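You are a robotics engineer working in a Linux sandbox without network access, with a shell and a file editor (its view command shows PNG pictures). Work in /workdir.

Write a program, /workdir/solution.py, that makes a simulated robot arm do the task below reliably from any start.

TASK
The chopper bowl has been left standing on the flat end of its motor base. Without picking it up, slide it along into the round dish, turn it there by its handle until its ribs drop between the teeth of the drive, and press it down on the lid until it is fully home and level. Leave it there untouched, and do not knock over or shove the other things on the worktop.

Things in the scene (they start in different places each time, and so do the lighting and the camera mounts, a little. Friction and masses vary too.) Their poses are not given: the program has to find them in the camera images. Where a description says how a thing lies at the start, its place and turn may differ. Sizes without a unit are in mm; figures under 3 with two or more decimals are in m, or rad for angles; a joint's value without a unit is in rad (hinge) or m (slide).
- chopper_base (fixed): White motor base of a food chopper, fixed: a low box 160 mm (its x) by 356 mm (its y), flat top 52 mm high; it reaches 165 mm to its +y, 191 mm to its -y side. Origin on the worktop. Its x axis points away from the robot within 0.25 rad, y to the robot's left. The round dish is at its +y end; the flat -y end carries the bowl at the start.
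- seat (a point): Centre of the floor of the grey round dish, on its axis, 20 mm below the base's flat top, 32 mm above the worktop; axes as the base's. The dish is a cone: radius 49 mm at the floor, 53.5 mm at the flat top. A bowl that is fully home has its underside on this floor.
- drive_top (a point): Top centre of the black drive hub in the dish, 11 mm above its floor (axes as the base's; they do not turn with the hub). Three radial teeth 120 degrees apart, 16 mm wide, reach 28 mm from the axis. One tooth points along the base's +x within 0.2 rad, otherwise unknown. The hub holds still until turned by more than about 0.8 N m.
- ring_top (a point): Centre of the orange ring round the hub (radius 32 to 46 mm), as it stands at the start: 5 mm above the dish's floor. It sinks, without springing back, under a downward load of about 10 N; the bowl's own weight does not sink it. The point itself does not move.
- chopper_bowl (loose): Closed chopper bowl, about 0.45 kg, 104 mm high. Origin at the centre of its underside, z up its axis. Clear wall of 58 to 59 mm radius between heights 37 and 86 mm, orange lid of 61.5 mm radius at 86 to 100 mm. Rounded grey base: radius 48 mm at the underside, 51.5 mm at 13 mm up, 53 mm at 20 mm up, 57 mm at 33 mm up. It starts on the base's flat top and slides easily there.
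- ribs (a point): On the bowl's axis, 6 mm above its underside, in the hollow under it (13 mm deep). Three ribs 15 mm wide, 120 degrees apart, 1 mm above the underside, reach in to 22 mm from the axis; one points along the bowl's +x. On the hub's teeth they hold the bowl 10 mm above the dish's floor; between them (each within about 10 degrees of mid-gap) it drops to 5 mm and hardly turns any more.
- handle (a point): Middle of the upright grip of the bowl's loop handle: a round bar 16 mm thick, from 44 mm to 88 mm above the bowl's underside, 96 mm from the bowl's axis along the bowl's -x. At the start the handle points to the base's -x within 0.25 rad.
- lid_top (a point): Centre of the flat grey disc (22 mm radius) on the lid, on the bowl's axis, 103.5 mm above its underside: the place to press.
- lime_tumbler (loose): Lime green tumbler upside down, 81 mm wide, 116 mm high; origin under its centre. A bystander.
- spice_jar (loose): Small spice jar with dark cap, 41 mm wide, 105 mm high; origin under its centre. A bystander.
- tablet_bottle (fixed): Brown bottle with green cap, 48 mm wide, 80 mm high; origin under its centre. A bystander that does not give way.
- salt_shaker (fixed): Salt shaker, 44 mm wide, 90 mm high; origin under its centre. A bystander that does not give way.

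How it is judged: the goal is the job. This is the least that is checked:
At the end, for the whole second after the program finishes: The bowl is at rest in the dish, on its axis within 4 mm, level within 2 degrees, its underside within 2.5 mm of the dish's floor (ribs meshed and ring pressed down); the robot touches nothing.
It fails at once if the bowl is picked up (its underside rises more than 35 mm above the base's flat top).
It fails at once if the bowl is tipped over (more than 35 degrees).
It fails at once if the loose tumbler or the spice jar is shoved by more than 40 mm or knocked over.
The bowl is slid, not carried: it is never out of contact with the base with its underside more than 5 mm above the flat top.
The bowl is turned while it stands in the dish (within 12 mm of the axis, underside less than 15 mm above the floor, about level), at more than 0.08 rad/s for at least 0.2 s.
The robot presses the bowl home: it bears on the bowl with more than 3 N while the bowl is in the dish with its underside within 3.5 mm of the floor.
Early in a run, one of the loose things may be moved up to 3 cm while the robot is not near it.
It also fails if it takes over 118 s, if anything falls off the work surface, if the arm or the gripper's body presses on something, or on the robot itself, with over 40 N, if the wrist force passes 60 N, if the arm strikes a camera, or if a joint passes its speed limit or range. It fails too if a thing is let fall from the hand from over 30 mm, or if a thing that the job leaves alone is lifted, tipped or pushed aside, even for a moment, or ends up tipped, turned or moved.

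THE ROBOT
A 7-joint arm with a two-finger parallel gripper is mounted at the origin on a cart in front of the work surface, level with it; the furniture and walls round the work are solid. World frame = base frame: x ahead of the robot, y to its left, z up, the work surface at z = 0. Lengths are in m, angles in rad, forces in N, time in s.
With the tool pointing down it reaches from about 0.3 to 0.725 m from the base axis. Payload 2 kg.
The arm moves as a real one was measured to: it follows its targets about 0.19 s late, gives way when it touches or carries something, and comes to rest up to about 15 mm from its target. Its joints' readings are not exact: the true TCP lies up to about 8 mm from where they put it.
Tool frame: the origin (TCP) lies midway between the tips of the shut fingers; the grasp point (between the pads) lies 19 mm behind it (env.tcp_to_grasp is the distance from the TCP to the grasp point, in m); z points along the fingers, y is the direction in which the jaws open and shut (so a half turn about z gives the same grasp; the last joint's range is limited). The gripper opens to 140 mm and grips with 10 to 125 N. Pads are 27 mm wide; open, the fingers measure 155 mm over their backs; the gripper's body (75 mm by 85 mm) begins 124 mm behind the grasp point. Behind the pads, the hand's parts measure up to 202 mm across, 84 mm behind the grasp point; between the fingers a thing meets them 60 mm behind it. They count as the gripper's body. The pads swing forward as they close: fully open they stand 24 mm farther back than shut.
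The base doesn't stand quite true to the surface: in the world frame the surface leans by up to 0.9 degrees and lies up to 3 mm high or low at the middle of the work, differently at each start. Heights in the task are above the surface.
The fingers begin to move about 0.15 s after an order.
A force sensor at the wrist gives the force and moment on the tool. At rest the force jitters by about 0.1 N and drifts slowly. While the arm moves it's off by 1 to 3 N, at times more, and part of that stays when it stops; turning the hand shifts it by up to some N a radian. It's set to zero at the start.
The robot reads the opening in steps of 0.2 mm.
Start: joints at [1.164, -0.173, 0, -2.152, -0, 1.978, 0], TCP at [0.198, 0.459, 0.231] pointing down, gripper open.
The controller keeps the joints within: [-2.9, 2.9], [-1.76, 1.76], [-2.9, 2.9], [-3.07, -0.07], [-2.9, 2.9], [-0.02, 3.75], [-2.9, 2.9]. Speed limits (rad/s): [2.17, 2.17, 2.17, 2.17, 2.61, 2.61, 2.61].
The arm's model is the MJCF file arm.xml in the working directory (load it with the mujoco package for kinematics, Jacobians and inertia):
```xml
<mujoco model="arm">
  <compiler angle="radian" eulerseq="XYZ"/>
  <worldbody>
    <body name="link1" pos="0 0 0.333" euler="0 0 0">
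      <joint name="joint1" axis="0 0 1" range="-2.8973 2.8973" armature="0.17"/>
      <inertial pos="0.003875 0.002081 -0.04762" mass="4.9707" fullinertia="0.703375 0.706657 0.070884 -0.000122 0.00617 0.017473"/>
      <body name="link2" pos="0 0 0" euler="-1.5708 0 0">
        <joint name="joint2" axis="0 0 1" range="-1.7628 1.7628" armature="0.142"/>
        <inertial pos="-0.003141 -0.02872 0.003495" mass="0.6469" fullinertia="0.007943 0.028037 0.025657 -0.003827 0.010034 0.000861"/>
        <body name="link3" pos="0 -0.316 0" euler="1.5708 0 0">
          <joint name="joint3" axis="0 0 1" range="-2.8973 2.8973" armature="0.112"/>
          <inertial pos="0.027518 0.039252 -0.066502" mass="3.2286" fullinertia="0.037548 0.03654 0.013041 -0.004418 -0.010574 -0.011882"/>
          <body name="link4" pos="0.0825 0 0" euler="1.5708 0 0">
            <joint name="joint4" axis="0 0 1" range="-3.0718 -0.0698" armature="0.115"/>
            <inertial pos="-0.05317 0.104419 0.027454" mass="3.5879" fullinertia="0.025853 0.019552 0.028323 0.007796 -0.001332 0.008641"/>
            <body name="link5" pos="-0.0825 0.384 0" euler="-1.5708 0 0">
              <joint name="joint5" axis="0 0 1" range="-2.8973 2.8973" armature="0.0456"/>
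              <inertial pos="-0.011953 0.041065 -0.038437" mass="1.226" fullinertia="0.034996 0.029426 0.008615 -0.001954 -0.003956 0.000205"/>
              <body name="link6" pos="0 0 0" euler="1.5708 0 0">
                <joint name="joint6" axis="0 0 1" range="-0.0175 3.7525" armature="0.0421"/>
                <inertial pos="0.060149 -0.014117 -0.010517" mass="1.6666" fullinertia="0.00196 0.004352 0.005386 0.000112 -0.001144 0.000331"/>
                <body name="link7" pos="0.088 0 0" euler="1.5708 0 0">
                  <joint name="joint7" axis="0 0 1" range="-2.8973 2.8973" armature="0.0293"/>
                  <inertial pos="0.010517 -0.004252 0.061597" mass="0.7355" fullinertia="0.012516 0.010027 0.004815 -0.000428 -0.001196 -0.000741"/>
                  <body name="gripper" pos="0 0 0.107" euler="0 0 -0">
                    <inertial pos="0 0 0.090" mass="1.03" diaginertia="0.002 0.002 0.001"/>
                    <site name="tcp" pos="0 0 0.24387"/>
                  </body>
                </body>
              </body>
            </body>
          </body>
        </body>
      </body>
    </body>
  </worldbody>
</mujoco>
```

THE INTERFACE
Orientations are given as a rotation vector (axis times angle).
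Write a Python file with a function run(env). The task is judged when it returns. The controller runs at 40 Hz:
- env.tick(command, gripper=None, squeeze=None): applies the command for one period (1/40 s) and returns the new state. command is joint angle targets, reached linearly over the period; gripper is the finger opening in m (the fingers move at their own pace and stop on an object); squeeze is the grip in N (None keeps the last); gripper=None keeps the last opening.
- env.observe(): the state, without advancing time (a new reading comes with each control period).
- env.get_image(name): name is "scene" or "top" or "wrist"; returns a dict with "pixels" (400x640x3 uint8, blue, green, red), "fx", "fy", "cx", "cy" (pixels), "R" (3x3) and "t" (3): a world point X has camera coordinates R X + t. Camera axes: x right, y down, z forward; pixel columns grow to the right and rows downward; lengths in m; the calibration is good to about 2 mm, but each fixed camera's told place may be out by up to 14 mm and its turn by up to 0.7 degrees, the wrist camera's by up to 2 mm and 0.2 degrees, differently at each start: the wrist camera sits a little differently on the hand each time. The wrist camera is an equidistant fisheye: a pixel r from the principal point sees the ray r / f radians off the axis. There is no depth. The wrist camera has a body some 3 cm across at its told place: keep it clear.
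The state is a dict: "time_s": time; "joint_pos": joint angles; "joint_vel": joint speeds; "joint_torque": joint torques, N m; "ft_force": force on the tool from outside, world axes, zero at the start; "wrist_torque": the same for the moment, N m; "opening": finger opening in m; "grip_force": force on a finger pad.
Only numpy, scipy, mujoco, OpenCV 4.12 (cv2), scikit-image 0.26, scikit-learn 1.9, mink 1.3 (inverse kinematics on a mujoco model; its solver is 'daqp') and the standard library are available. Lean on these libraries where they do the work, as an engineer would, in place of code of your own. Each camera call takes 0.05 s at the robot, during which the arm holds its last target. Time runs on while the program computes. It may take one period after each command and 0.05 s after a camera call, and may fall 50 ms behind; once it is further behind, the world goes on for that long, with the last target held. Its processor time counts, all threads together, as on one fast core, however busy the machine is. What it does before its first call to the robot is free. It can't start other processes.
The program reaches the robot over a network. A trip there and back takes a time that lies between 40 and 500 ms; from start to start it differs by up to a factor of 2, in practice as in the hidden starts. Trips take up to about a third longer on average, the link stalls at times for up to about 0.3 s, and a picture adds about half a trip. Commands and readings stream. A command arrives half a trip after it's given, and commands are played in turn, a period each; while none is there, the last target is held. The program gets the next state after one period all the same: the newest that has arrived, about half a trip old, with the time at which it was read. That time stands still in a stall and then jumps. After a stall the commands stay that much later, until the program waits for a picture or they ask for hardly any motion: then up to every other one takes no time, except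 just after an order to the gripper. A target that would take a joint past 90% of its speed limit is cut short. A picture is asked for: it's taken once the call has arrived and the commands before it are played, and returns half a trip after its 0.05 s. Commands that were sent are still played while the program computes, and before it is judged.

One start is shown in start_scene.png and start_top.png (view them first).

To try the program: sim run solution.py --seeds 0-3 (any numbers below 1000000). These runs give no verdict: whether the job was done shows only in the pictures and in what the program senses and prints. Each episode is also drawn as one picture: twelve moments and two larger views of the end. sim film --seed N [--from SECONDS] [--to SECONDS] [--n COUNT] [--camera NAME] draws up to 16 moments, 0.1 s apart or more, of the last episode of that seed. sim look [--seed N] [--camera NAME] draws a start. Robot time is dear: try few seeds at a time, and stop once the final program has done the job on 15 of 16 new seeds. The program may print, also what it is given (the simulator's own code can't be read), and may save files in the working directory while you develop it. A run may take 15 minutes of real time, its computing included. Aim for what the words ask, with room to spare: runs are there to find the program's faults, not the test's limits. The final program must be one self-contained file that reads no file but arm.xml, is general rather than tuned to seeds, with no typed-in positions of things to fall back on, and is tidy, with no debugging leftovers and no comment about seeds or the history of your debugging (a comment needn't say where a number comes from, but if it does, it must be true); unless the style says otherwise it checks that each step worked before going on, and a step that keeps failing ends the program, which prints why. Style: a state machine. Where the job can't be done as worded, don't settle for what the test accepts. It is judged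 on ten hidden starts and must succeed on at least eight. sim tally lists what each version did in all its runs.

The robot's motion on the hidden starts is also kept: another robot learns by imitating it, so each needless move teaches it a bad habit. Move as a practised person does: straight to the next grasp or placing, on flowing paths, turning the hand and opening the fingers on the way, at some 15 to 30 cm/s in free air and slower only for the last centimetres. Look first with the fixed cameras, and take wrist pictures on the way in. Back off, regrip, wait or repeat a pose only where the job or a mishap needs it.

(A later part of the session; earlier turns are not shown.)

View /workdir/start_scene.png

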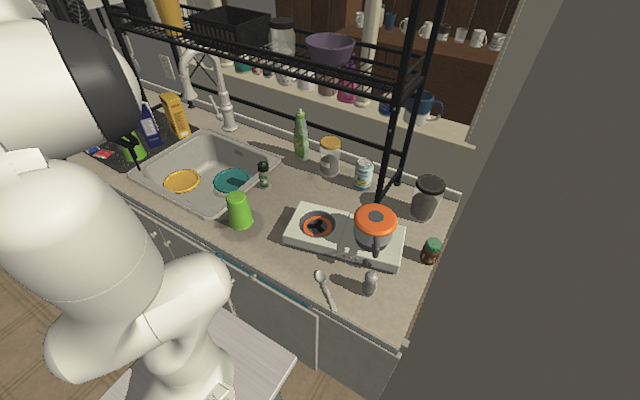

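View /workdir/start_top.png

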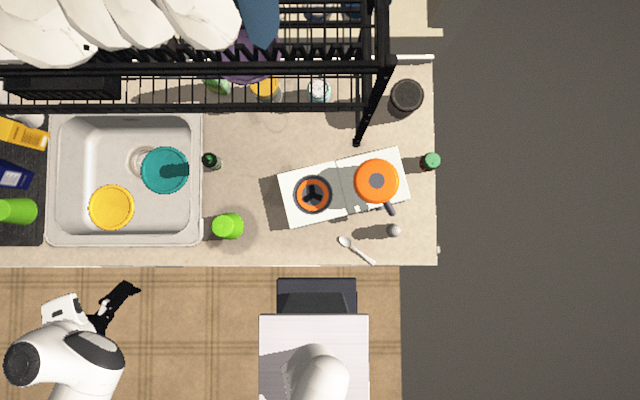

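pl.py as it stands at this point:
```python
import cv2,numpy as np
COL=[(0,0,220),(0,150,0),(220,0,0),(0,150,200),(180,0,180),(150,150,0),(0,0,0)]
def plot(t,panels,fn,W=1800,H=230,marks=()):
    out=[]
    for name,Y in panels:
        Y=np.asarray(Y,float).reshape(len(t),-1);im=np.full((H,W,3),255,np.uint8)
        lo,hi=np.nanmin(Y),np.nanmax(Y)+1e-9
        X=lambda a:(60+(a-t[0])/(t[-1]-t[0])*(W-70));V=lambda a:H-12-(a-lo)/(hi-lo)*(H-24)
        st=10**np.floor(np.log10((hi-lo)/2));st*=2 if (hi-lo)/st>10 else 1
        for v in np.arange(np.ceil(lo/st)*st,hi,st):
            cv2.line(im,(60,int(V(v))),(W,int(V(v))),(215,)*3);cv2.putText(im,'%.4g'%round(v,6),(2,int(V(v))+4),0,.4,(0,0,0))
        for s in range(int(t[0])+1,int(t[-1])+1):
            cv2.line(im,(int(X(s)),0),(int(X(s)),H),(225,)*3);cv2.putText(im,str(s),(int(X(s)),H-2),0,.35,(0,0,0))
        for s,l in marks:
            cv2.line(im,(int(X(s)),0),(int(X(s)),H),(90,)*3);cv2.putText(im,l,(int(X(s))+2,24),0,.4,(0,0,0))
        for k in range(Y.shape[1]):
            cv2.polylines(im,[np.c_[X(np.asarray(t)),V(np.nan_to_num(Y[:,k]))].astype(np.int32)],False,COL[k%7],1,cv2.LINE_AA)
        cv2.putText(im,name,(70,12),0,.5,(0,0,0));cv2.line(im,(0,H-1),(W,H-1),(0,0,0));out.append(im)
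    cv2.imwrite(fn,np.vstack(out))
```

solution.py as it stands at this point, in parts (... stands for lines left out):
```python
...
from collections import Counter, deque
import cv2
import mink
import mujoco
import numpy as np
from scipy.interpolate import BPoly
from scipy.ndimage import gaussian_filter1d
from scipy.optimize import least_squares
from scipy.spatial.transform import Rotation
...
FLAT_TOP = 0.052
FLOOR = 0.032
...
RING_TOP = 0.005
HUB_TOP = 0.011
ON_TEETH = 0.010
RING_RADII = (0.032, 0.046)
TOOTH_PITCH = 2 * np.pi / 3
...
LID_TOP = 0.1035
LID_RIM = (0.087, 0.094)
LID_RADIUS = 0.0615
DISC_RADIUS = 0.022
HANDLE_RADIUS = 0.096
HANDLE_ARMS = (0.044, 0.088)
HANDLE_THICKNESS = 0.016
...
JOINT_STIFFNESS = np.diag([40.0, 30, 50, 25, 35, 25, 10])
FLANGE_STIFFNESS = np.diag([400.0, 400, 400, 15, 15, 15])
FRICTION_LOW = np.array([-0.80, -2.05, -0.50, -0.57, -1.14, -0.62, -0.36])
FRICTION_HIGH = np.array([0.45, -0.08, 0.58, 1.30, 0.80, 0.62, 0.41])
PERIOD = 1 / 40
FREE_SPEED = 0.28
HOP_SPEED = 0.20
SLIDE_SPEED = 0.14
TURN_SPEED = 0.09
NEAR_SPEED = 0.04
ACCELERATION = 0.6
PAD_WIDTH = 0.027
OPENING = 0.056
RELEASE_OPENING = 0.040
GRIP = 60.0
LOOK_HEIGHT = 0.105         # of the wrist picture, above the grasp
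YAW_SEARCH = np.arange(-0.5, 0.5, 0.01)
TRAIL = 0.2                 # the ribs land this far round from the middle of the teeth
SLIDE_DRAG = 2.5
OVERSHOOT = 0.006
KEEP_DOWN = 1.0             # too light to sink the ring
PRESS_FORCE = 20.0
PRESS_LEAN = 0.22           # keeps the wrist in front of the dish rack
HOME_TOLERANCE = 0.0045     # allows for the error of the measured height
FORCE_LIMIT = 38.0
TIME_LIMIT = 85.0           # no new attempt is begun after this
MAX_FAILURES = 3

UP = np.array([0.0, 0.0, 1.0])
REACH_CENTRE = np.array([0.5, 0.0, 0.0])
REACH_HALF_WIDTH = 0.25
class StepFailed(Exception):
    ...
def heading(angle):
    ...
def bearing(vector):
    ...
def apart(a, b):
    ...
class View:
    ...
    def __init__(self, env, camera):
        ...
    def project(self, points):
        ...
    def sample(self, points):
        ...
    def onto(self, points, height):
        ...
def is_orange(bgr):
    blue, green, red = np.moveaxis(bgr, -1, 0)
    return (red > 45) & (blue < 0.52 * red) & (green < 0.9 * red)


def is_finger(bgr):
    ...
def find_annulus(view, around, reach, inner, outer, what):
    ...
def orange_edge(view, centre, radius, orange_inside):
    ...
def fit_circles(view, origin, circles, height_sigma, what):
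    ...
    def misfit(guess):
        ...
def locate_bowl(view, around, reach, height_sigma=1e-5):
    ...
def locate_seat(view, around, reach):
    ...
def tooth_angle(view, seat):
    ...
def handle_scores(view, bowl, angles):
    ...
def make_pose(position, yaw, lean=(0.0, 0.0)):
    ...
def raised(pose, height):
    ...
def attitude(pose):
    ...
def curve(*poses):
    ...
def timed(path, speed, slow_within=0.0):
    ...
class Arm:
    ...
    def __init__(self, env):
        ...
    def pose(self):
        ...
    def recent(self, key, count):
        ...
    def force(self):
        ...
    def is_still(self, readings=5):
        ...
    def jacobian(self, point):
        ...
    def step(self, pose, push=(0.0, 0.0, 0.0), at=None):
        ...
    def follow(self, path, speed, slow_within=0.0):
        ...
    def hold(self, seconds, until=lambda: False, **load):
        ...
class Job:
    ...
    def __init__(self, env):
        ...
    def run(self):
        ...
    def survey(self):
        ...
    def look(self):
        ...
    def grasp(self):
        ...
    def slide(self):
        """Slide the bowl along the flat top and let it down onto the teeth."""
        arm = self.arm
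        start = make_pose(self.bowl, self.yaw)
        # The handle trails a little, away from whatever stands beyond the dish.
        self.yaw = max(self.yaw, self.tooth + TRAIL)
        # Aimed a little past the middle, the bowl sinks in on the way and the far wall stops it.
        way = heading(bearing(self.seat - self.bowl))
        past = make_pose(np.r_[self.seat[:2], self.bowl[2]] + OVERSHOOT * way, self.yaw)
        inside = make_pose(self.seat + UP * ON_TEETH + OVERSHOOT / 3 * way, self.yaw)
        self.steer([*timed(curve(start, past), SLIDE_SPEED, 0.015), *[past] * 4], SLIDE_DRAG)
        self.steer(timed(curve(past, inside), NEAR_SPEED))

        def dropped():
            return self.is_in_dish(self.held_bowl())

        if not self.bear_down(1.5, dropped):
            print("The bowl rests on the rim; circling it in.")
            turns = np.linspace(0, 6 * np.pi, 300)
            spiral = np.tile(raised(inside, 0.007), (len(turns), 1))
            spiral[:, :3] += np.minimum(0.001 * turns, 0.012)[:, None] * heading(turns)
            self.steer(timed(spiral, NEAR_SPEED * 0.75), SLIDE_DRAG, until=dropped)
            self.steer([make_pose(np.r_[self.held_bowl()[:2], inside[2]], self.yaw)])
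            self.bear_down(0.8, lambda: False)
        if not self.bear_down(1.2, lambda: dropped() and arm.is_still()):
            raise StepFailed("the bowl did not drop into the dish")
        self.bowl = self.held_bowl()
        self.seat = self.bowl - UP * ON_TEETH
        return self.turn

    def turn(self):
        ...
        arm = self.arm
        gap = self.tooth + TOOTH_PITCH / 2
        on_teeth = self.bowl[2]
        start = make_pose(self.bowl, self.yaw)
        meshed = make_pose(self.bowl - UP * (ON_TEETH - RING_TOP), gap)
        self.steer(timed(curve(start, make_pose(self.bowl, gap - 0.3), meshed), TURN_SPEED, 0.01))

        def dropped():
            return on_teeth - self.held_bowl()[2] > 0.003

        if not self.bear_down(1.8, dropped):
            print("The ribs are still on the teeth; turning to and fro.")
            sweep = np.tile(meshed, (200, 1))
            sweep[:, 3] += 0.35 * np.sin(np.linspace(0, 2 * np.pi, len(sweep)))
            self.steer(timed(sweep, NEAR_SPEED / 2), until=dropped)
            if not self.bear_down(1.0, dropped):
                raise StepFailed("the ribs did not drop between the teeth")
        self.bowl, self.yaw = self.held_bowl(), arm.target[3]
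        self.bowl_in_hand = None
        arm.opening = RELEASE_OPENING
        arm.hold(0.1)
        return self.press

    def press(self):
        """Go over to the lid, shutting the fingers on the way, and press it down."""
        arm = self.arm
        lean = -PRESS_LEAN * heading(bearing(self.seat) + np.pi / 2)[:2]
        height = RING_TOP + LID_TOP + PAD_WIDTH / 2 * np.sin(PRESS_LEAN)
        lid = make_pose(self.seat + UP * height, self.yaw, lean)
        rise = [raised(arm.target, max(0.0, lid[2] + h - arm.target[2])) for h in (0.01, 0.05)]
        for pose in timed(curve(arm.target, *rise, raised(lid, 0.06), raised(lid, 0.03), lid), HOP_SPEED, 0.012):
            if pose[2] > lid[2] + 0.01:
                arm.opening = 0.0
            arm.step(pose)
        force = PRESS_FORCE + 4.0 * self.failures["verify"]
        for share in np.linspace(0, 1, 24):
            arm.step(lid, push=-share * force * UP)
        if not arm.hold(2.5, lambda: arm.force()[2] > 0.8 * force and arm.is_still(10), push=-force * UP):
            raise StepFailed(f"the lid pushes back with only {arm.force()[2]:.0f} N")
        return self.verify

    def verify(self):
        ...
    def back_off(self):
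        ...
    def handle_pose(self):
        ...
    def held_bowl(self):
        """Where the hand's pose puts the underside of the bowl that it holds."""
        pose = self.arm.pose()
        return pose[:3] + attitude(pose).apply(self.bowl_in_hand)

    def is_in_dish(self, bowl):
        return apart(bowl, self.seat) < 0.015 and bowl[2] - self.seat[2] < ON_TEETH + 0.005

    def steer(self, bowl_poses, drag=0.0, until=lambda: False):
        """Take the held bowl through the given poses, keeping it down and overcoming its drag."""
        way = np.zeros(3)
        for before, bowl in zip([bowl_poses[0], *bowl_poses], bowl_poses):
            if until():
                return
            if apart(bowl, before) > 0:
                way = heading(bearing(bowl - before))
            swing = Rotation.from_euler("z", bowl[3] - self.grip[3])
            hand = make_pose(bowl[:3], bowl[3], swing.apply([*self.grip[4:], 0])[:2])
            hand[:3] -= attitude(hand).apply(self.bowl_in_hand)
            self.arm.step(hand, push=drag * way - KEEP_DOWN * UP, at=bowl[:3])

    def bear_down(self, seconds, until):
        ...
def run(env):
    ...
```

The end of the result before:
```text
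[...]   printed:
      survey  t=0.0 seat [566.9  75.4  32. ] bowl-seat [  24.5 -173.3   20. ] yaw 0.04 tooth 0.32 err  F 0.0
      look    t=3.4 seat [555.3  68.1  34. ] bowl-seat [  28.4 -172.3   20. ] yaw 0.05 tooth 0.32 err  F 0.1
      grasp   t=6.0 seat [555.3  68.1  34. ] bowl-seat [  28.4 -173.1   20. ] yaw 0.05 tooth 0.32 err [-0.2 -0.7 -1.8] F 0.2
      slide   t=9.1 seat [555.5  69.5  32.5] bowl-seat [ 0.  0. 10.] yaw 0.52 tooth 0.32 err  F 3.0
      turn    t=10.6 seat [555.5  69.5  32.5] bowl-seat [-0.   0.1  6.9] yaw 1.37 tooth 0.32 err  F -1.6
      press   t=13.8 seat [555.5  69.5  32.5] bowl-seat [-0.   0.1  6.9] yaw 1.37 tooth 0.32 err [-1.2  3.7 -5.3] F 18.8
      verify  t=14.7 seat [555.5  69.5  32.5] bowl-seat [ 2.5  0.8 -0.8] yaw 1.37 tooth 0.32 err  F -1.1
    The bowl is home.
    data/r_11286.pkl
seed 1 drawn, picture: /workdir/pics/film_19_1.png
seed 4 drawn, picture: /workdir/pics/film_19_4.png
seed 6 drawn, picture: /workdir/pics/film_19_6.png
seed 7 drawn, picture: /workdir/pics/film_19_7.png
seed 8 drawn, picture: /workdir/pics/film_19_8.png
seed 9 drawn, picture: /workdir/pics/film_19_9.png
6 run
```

```bash
cd /workdir; cat > show2.py <<'E'
import pickle,sys,numpy as np,cv2
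import solution as S
from pl import plot
out=[]
for n in sys.argv[1:]:
    log,ims,marks=pickle.load(open(f'data/r_{n}.pkl','rb'))
    class E:
        def observe(s): return log[0][1]
    a=S.Arm(E());P=[]
    for l in log: a.state=l[1];P.append(a.pose())
    P=np.array(P);G=np.array([l[2] for l in log]);t=np.arange(len(P))/40
    B=lambda P:np.array([p[:3]+S.attitude(p).apply([.096,0,.047]) for p in P])*1e3
    b,g=B(P),B(G);M=dict((m[1],m[0]) for m in marks[::-1]);s=slice(M['slide']+45,M['press']+15);o=g[M['turn']-1]*[1,1,0]+[0,0,b[M['slide'],2]]
    c=lambda k:np.clip(np.c_[b[:,k],g[:,k]][s]-o[k],-18,14)
    plot(t[s],[(n+' x',c(0)),('y',c(1)),('z',c(2)),('F',[l[1]['ft_force'] for l in log[s]]),('M',[l[1]['wrist_torque'] for l in log[s]])],'pics/a.png',W=900,H=160,marks=[(m[0]/40,m[1]) for m in marks]);out.append(cv2.imread('pics/a.png'))
if len(out)%2: out.append(out[0]*0)
cv2.imwrite('pics/a.png',np.vstack([np.hstack(out[i:i+2]) for i in range(0,len(out),2)]))
E
python show2.py 8596 7222 26493 32128
```

View /workdir/pics/a.png

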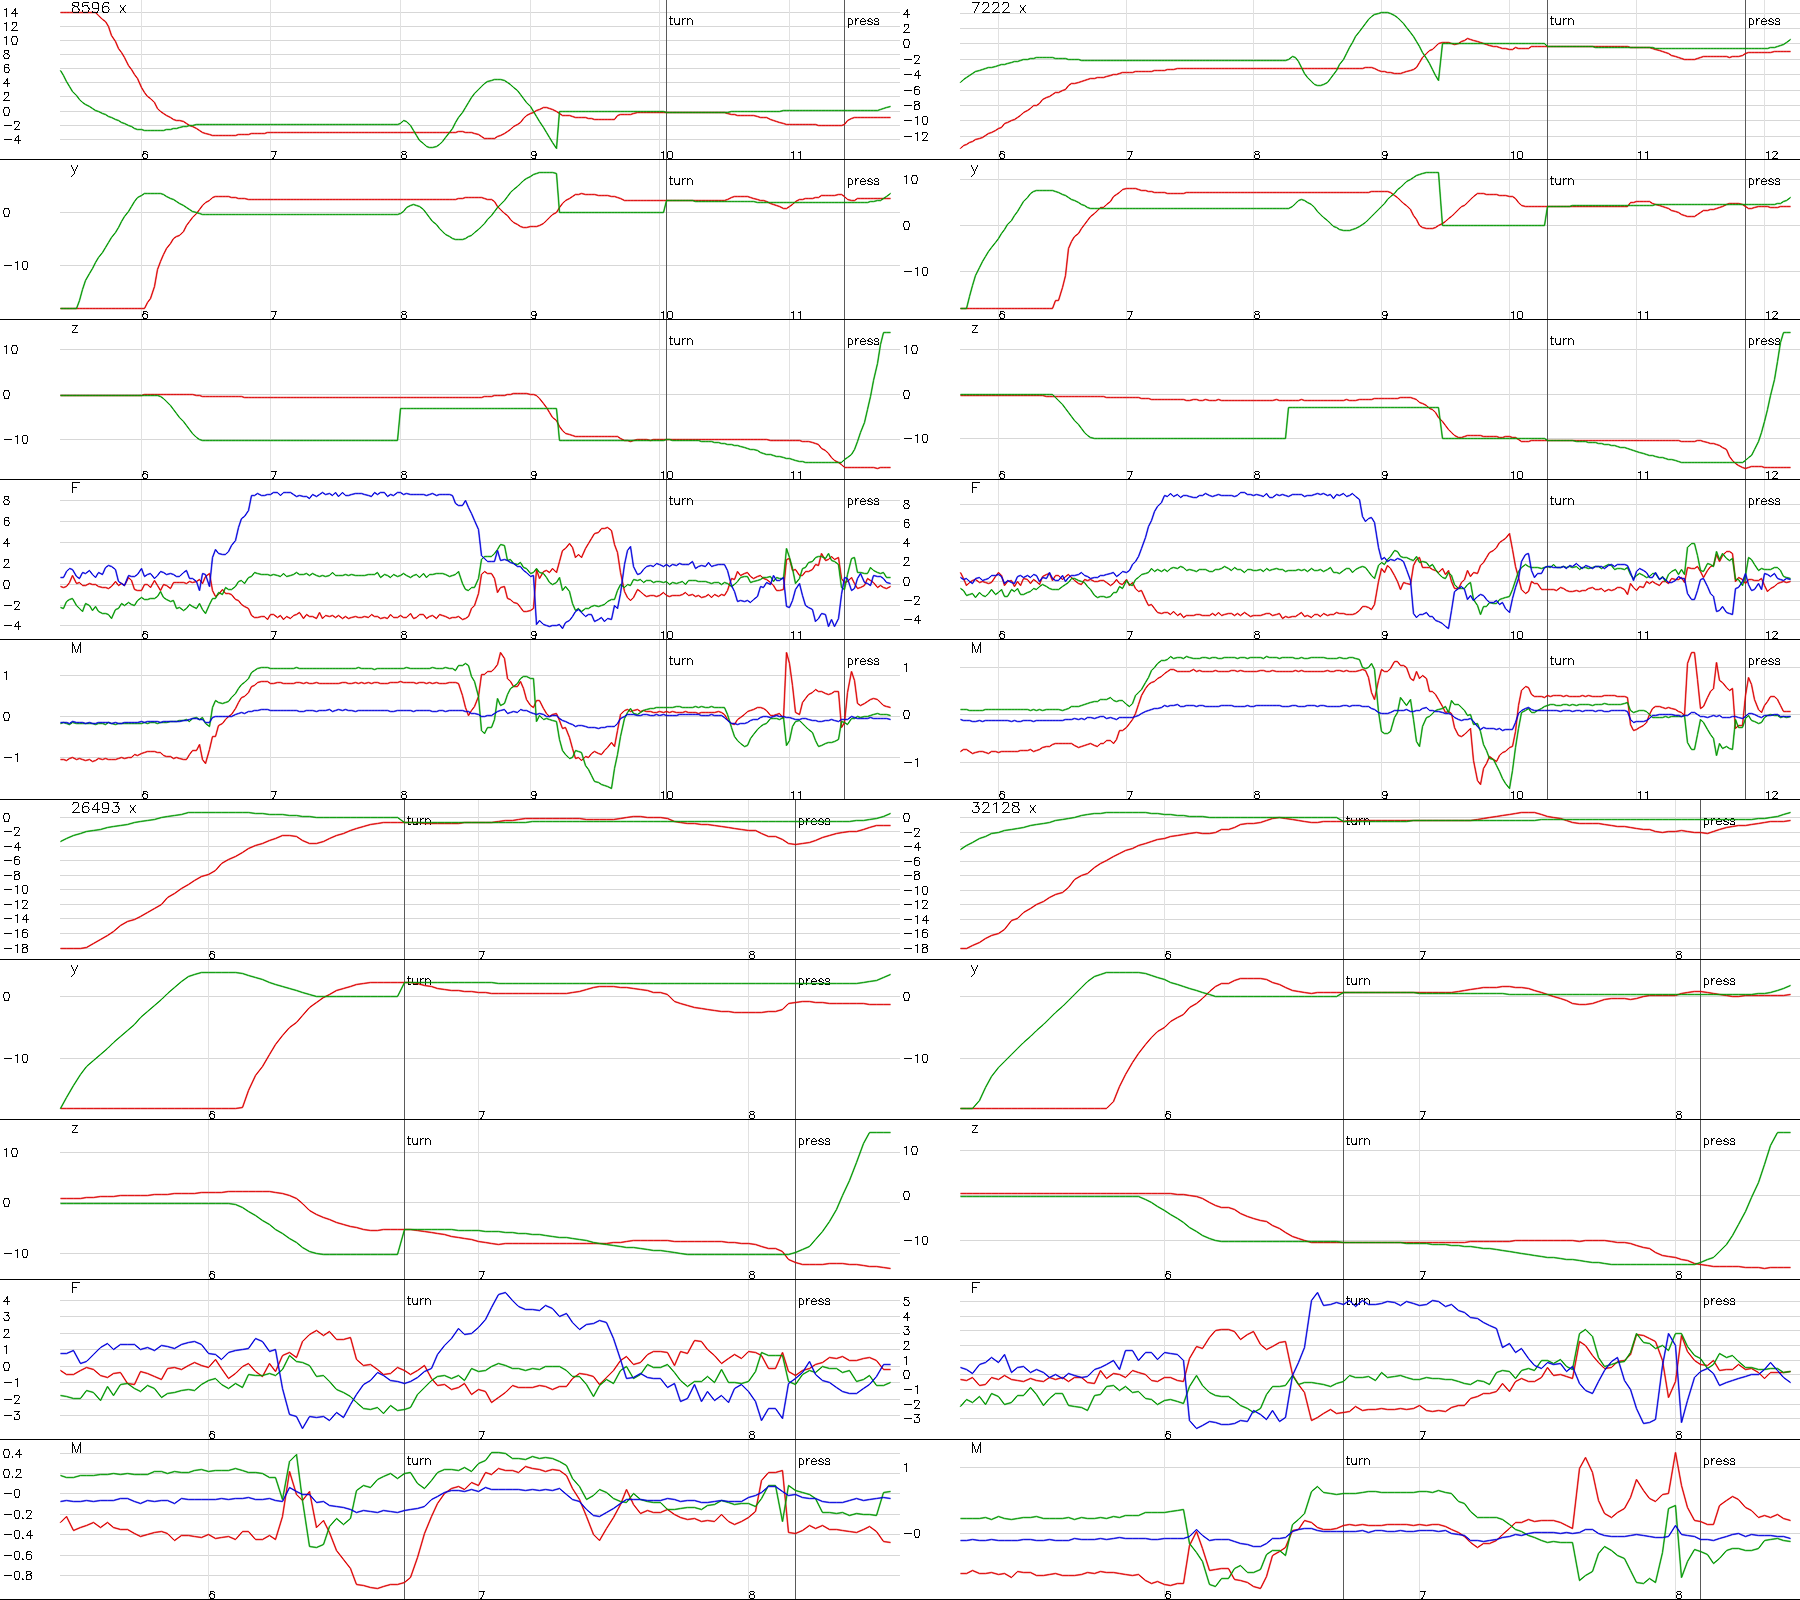

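```bash
cd /workdir; python - <<'E'
s=open('solution.py').read()
def rep(a,b):
    global s
    assert s.count(a)==1,a
    s=s.replace(a,b)
a=s.index("        # Aimed a little past");b=s.index("        self.yaw = max(self.yaw") 
a=s.index("        # Aimed a little past");b=s.index("    def press(self)")
s=s[:a]+'''        # Over the dish the leading edge dips in, so that the far wall stops and centres the bowl.
        way = heading(bearing(self.seat - self.bowl))
        past = make_pose(np.r_[self.seat[:2], self.bowl[2]] + OVERSHOOT * way, self.yaw)
        path = timed(curve(start, past), SLIDE_SPEED, 0.015)
        left = (self.seat - path[:, :3]) @ way
        path[:, 4:] = np.outer(np.interp(left, [0.015, 0.07], [DIP, 0]), np.cross(UP, way)[:2])
        path[:, 2] -= np.interp(left, [0, 0.02], [ON_TEETH / 2, 0])
        self.steer(path, SLIDE_DRAG)
        inside = make_pose(self.seat + UP * ON_TEETH + OVERSHOOT / 3 * way, self.yaw)
        self.steer(timed(curve(path[-1], inside), NEAR_SPEED / 2))

        def dropped():
            return self.is_in_dish(self.held_bowl())

        def settled():
            return dropped() and arm.is_still()

        if not self.bear_down(1.5, settled):
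            print("The bowl rests on the rim; circling it in.")
            turns = np.linspace(0, 6 * np.pi, 300)
            spiral = np.tile(raised(inside, 0.007), (len(turns), 1))
            spiral[:, :3] += np.minimum(0.001 * turns, 0.012)[:, None] * heading(turns)
            self.steer(timed(spiral, NEAR_SPEED * 0.75), SLIDE_DRAG, until=dropped)
            self.steer([make_pose(np.r_[self.held_bowl()[:2], inside[2]], self.yaw)])
            if not self.bear_down(1.5, settled):
                raise StepFailed("the bowl did not drop into the dish")
        self.bowl = self.held_bowl()
        self.seat[:2] = self.bowl[:2]
        return self.turn

    def turn(self):
        """Turn the bowl anticlockwise about the dish's axis until its ribs drop between the teeth."""
        arm = self.arm
        gap = self.tooth + TOOTH_PITCH / 2
        start = make_pose(self.bowl, self.yaw)
        meshed = make_pose(self.bowl - UP * (ON_TEETH - RING_TOP), gap)

        def dropped():
            height = self.held_bowl()[2]
            if arm.pose()[3] < self.tooth + TOOTH_PITCH / 4:
                # Riding on the teeth, the bowl tells exactly how high the floor is.
                self.seat[2] = height - ON_TEETH
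            return height - self.seat[2] < ON_TEETH - 0.003

        for pose in timed(curve(start, make_pose(self.bowl, gap - 0.3), meshed), TURN_SPEED, 0.01):
            self.steer([pose])
            dropped()
        if not self.bear_down(1.8, dropped):
            print("The ribs are still on the teeth; turning to and fro.")
            sweep = np.tile(meshed, (200, 1))
            sweep[:, 3] += 0.35 * np.sin(np.linspace(0, 2 * np.pi, len(sweep)))
            self.steer(timed(sweep, NEAR_SPEED / 2), until=dropped)
            if not self.bear_down(1.0, dropped):
                raise StepFailed("the ribs did not drop between the teeth")
        self.bowl, self.yaw = self.held_bowl(), arm.target[3]
        self.bowl_in_hand = None
        arm.opening = RELEASE_OPENING
        arm.hold(0.1)
        return self.press

'''+s[b:]
rep('''        def dropped():
            height = self.held_bowl()[2]
            if arm.pose()[3] < self.tooth + TOOTH_PITCH / 4:
                # Riding on the teeth, the bowl tells exactly how high the floor is.
                self.seat[2] = height - ON_TEETH
            return height - self.seat[2] < ON_TEETH - 0.003
''','''        def gauge_floor():
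            """While it rides on the teeth, the bowl tells how high the dish's floor is."""
            if arm.pose()[3] < self.tooth + TOOTH_PITCH / 4:
                self.seat[2] = self.held_bowl()[2] - ON_TEETH

        def dropped():
            gauge_floor()
            return self.held_bowl()[2] - self.seat[2] < ON_TEETH - 0.003
''')
rep("            dropped()\n        if not","            gauge_floor()\n        if not")
rep("swing.apply([*self.grip[4:], 0])[:2])","bowl[4:] + swing.apply([*self.grip[4:], 0])[:2])")
rep("OVERSHOOT = 0.006\n","OVERSHOOT = 0.006\nDIP = 0.07                  # tilt of the bowl as it enters the dish\n")
open('solution.py','w').write(s)
E
sed -i "s/('M',\[l\[1\]\['wrist_torque'\] for l in log\[s\]\])/('lean',np.c_[P[s,4:],G[s,4:]]*57.3)/" show2.py
cat solution.py wrap.py > dev.py; sim run dev.py --seeds 1,4,7,10; python show2.py 8596 7222 26493
```

View /workdir/pics/a.png

```text
seed 1: ran (15.22 s)
  peaks (forces smoothed over 0.04 s; joint_speed as a share of its limit): {'wrist_N': 21.59, 'joint_speed': 0.44}
  printed:
      survey  t=0.0 seat [495.3 141.4  32. ] bowl-seat [  35.  -170.3   20. ] yaw 0.16 tooth 0.24 err  F 0.0
      look    t=3.0 seat [512.2 122.6  31.1] bowl-seat [  37.7 -170.8   20. ] yaw 0.19 tooth 0.24 err  F 0.2
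      grasp   t=5.2 seat [512.2 122.6  31.1] bowl-seat [  38. -172.   20.] yaw 0.19 tooth 0.24 err [-0.2 -1.2 -1.9] F 1.1
      slide   t=8.1 seat [514.  125.6  31.1] bowl-seat [ 0.   0.  10.3] yaw 0.44 tooth 0.24 err  F 0.5
      turn    t=9.5 seat [514.  125.6  31.1] bowl-seat [-2.1  2.4  6.7] yaw 1.29 tooth 0.24 err  F -1.9
      press   t=12.3 seat [514.  125.6  31.1] bowl-seat [-2.1  2.4  6.7] yaw 1.29 tooth 0.24 err [-3.2  3.1 -2.6] F 21.6
      verify  t=13.2 seat [514.  125.6  31.1] bowl-seat [ 0.4 -0.3  1.5] yaw 1.29 tooth 0.24 err  F 0.1
    The bowl is home.
    data/r_8596.pkl
seed 4: ran (16.02 s)
  peaks (forces smoothed over 0.04 s; joint_speed as a share of its limit): {'wrist_N': 22.29, 'joint_speed': 0.45}
  printed:
      survey  t=0.0 seat [559.2 105.3  32. ] bowl-seat [ -21.  -166.3   20. ] yaw 0.13 tooth -0.06 err  F 0.0
      look    t=3.2 seat [574.8 101.4  32.2] bowl-seat [ -16.6 -169.5   20. ] yaw 0.14 tooth -0.06 err  F 0.3
      grasp   t=5.9 seat [574.8 101.4  32.2] bowl-seat [ -16.5 -169.9   20. ] yaw 0.14 tooth -0.06 err [ 0.5 -0.4 -1.7] F 1.5
      slide   t=8.3 seat [577.2 104.3  32.2] bowl-seat [ 0.  0. 11.] yaw 0.14 tooth -0.06 err  F -1.3
      turn    t=9.9 seat [577.2 104.3  31.5] bowl-seat [-1.4 -0.6  6.4] yaw 0.99 tooth -0.06 err  F -1.0
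      press   t=12.8 seat [577.2 104.3  31.5] bowl-seat [-1.4 -0.6  6.4] yaw 0.99 tooth -0.06 err [-2.3  3.2 -0. ] F 22.0
      verify  t=13.7 seat [577.2 104.3  31.5] bowl-seat [-0.3 -2.3  2.1] yaw 0.99 tooth -0.06 err  F -1.4
    The bowl is home.
    data/r_7222.pkl
seed 7: ran (16.06 s)
  peaks (forces smoothed over 0.04 s; joint_speed as a share of its limit): {'wrist_N': 19.08, 'joint_speed': 0.45}
  printed:
      survey  t=0.0 seat [566.7 133.3  32. ] bowl-seat [ -28.6 -155.    20. ] yaw -0.10 tooth -0.01 err  F 0.0
      look    t=3.1 seat [570.7 133.5  36. ] bowl-seat [ -27.9 -156.    20. ] yaw 0.03 tooth -0.01 err  F -0.2
      grasp   t=5.6 seat [570.7 133.5  36. ] bowl-seat [ -27.9 -156.7   20. ] yaw 0.03 tooth -0.01 err [-0.2 -0.5 -1.6] F 0.7
      slide   t=8.0 seat [571.  136.1  36. ] bowl-seat [ 0.   0.  14.5] yaw 0.19 tooth -0.01 err  F 1.2
      turn    t=9.6 seat [571.  136.1  39. ] bowl-seat [-3.1 -3.   5.8] yaw 1.03 tooth -0.01 err  F -0.4
      press   t=12.8 seat [571.  136.1  39. ] bowl-seat [-3.1 -3.   5.8] yaw 1.03 tooth -0.01 err [-2.4  2.5 -6.1] F 19.1
      verify  t=13.8 seat [571.  136.1  39. ] bowl-seat [-1.5 -3.3 -1.9] yaw 1.03 tooth -0.01 err  F -1.7
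    The bowl is home.
    data/r_26493.pkl
seed 10: ran (16.57 s)
  peaks (forces smoothed over 0.04 s; joint_speed as a share of its limit): {'wrist_N': 20.86, 'joint_speed': 0.45}
  printed:
      survey  t=0.0 seat [531.4  69.3  32. ] bowl-seat [  -9.5 -185.4   20. ] yaw 0.09 tooth -0.05 err  F 0.0
      look    t=3.4 seat [537.8  60.3  32.5] bowl-seat [  -6.5 -184.9   20. ] yaw 0.11 tooth -0.05 err  F -0.6
      grasp   t=6.0 seat [537.8  60.3  32.5] bowl-seat [  -6.4 -185.1   20. ] yaw 0.11 tooth -0.05 err [-0.1 -0.2 -1.5] F 0.7
      slide   t=8.6 seat [540.4  65.3  32.5] bowl-seat [ 0.   0.  13.2] yaw 0.15 tooth -0.05 err  F -0.7
      turn    t=10.2 seat [540.4  65.3  33.8] bowl-seat [-1.9 -0.7  6.9] yaw 1.00 tooth -0.05 err  F -1.6
      press   t=13.3 seat [540.4  65.3  33.8] bowl-seat [-1.9 -0.7  6.9] yaw 1.00 tooth -0.05 err [-2.4  3.2 -3. ] F 20.8
      verify  t=14.2 seat [540.4  65.3  33.8] bowl-seat [ 1.3 -2.5  0.2] yaw 1.00 tooth -0.05 err  F -1.5
    The bowl is home.
    data/r_8257.pkl
seed 1 drawn, picture: /workdir/pics/film_23_1.png
seed 4 drawn, picture: /workdir/pics/film_23_4.png
seed 7 drawn, picture: /workdir/pics/film_23_7.png
seed 10 drawn, picture: /workdir/pics/film_23_10.png
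4 run
```

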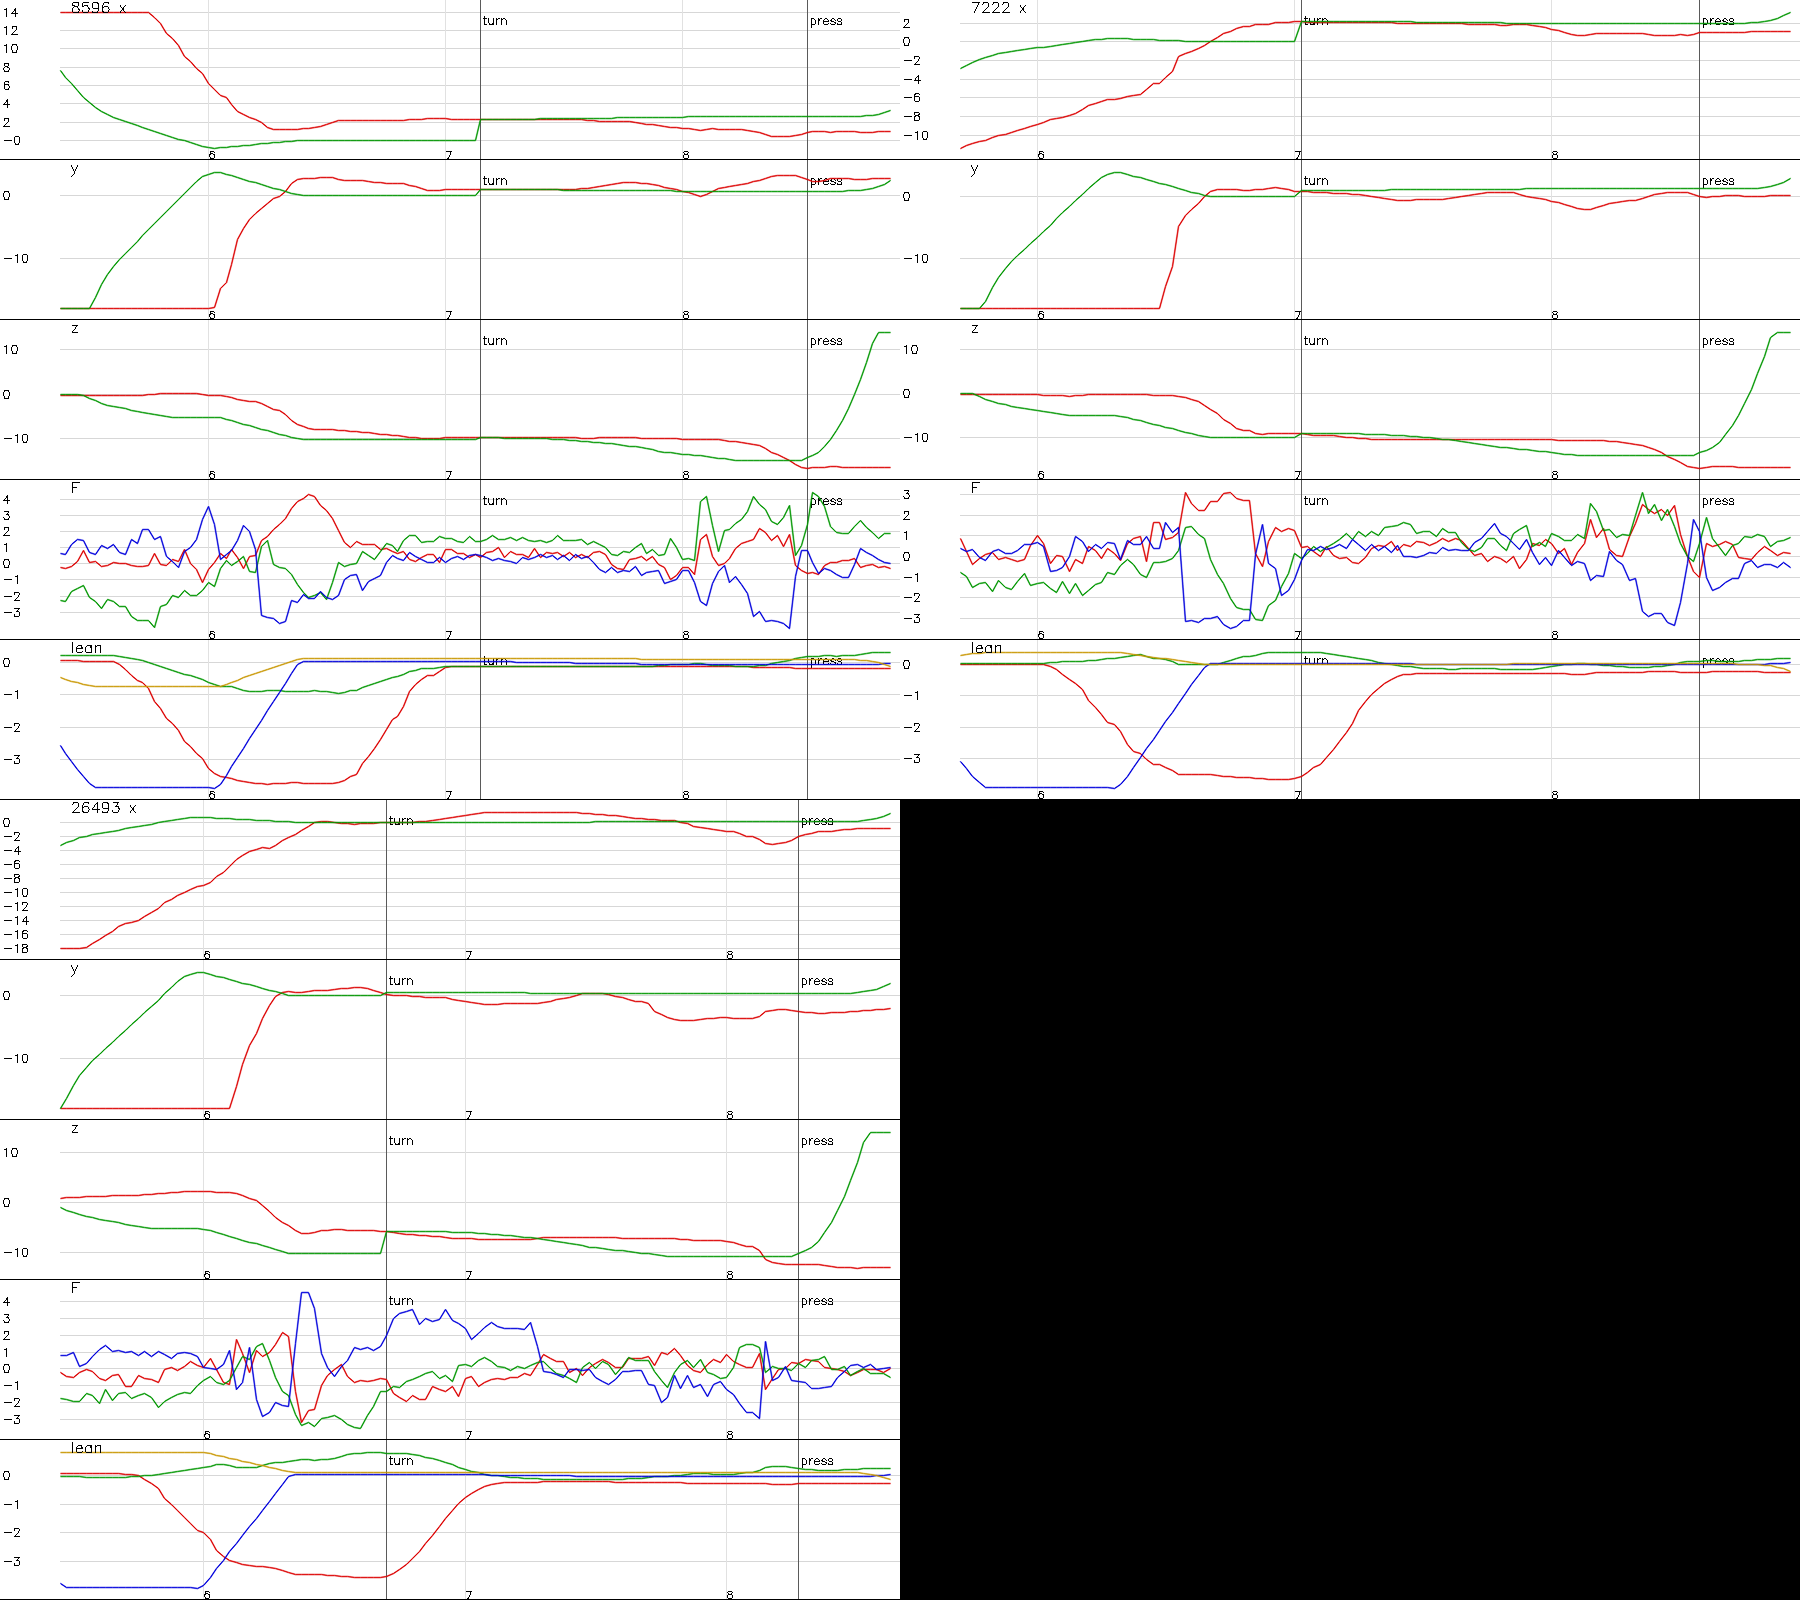

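```bash
cd /workdir; python - <<'E'
s=open('solution.py').read()
def rep(a,b):
    global s
    assert s.count(a)==1,a
    s=s.replace(a,b)
rep('''        self.steer(path, SLIDE_DRAG)
''','''        self.steer(path, SLIDE_DRAG, until=self.has_dropped_in)
''') if 0 else None
rep('''        def gauge_floor():
            """While it rides on the teeth, the bowl tells how high the dish's floor is."""
            if arm.pose()[3] < self.tooth + TOOTH_PITCH / 4:
                self.seat[2] = self.held_bowl()[2] - ON_TEETH

        def dropped():
            gauge_floor()
''','''        def gauge_floor():
            """Riding on the teeth, the bowl tells how high the dish's floor is."""
            if arm.pose()[3] < self.tooth + TOOTH_PITCH / 4:
                self.seat[2] = self.held_bowl()[2] - ON_TEETH

        def dropped():
            gauge_floor()
''')
rep('''        for pose in timed(curve(start, make_pose(self.bowl, gap - 0.3), meshed), TURN_SPEED, 0.01):
            self.steer([pose])
            gauge_floor()
''','''        path = timed(curve(start, make_pose(self.bowl, gap - 0.3), meshed), TURN_SPEED, 0.01)
        self.steer(path, watch=gauge_floor)
''')
rep('''        self.steer(path, SLIDE_DRAG)
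''','''
        def gauge_floor():
            """Standing on the flat top, the bowl tells how high the base is near the dish."""
            bowl = self.held_bowl()
            if apart(bowl, self.seat) > DIP_SPAN[1]:
                self.seat[2] = bowl[2] - (FLAT_TOP - FLOOR)

        self.steer(path, SLIDE_DRAG, watch=gauge_floor)
''')
rep("np.interp(left, [0.015, 0.07], [DIP, 0])","np.interp(left, DIP_SPAN, [DIP, 0])")
rep("enters the dish\n","enters the dish\nDIP_SPAN = (0.015, 0.07)    # the tilt builds up between these distances from the dish's axis\n")
rep("drag=0.0, until=lambda: False):","drag=0.0, until=lambda: False, watch=lambda: None):")
rep("KEEP_DOWN * UP, at=bowl[:3])\n","KEEP_DOWN * UP, at=bowl[:3])\n            watch()\n")
rep("green < 0.9 * red","green < 0.94 * red")
open('solution.py','w').write(s)
E
cat > off.py <<'E'
import pickle,glob,numpy as np,cv2,solution as S
from solution import *
np.set_printoptions(precision=2,suppress=True,linewidth=170)
class E:
    def __init__(s,i): s.i=i
    def get_image(s,n): return s.i
mt=cv2.matchTemplate;sc=[]
def m2(*a): r=mt(*a);sc.append(r.max());return r
cv2.matchTemplate=m2
for f in sorted(glob.glob('data/r_*.pkl')):
    l,ims,m=pickle.load(open(f,'rb'));sc.clear()
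    top=View(E(ims[0][1]),'top');w=View(E(ims[1][1]),'wrist')
    s=locate_seat(top,REACH_CENTRE+UP*FLOOR,.25);b=locate_bowl(top,REACH_CENTRE+UP*FLAT_TOP,.25);th=tooth_angle(top,s)
    def wr():
        B=locate_bowl(w,b,.06,.008);return B,locate_seat(w,np.r_[s[:2],B[2]-.02],.04)
    B,Sx=wr();scs=np.array(sc)
    o=S.is_finger;S.is_finger=lambda c:c.max(-1)<0;B2,S2=wr();S.is_finger=o
    ys=bearing(s-b)-np.pi/2+YAW_SEARCH;h=handle_scores(w,B,ys)+.5*handle_scores(top,b,ys);k=h.argmax();sec=h[abs(ys-ys[k])>.15].max()
    ring=top.sample(s+UP*.005+heading(np.linspace(0,6,20))[None]*.039)[0].mean(0);lid=top.sample(b+UP*.1+heading(np.linspace(0,6,20))[None]*.035)[0].mean(0)
    g=np.stack(np.meshgrid(np.arange(.25,.6,.002),np.arange(0,.4,.002),[.116]),-1)[:,:,0];c=top.sample(g);mk=(c[...,1]>1.1*c[...,2])&(c[...,0]<.5*c[...,1])&(c[...,1]>150)
    T=g[mk].mean(0);hd=s-.096*heading(max(ys[k],th+.2));a=bearing(s-b)-np.pi/2
    print(f[7:-4].rjust(6),scs,'dF',np.r_[np.linalg.norm(B2-B),np.linalg.norm(S2-Sx)]*1e3,'h',np.array([h[k],sec,ys[k]-ys[50]]),'tooth',np.array([th-tooth_angle(w,Sx)]),ring[:2]/ring[2],lid[:2]/lid[2],'fing',np.median(w.pixels[370:390,280:320]),'tumb',np.round(np.array([(T-s)@heading(a),(T-s)@heading(a+np.pi/2),apart(T,hd)])*1e3))
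E
python off.py
```

```text
 11286 [0.82 0.94 0.71 0.92] dF [0. 0.] h [ 1.1   0.91 -0.09] tooth [-0.02] [0.39 0.86] [0.38 0.84] fing 19.0 tumb [-162.  198.  245.]
 12692 [0.98 0.98 0.59 0.94] dF [0.29 0.25] h [ 2.04  0.54 -0.23] tooth [-0.02] [0.25 0.65] [0.24 0.63] fing 9.0 tumb [-173.  161.  185.]
 26493 [0.93 0.95 0.62 0.91] dF [0.02 0.02] h [1.78 0.76 0.21] tooth [-0.01] [0.32 0.79] [0.32 0.79] fing 6.0 tumb [-208.   33.  137.]
 32128 [0.82 0.94 0.61 0.94] dF [0.12 0.11] h [ 1.38  1.05 -0.02] tooth [-0.01] [0.39 0.83] [0.4  0.83] fing 6.0 tumb [-163.   62.  121.]
  3751 [0.87 0.93 0.61 0.81] dF [0.59 0.54] h [ 1.99  0.81 -0.1 ] tooth [-0.02] [0.34 0.82] [0.34 0.82] fing 7.0 tumb [-72. 130. 161.]
  6545 [0.83 0.95 0.62 0.94] dF [0.28 0.26] h [ 1.81  0.77 -0.16] tooth [-0.01] [0.36 0.9 ] [0.35 0.87] fing 8.0 tumb [-146.  104.  128.]
  6708 [0.84 0.95 0.59 0.92] dF [0.13 0.26] h [1.91 0.54 0.06] tooth [-0.01] [0.37 0.78] [0.37 0.76] fing 13.0 tumb [-224.  150.  227.]
  7222 [0.85 0.93 0.54 0.95] dF [0. 0.] h [1.85 0.91 0.27] tooth [-0.03] [0.34 0.83] [0.34 0.82] fing 16.0 tumb [-195.   97.  160.]
  8257 [0.91 0.95 0.62 1.  ] dF [0.14 0.14] h [2.   0.83 0.16] tooth [-0.02] [0.36 0.7 ] [0.35 0.71] fing 11.0 tumb [-172.  146.  183.]
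  8596 [0.96 0.94 0.66 0.89] dF [0.15 0.15] h [ 1.52  0.94 -0.01] tooth [-0.01] [0.26 0.65] [0.27 0.66] fing 10.0 tumb [-91. 151. 174.]
  9004 [0.97 0.97 0.61 0.92] dF [0.07 0.04] h [ 1.46  0.78 -0.19] tooth [-0.03] [0.32 0.71] [0.3  0.67] fing 11.0 tumb [-116.  104.  131.]
```

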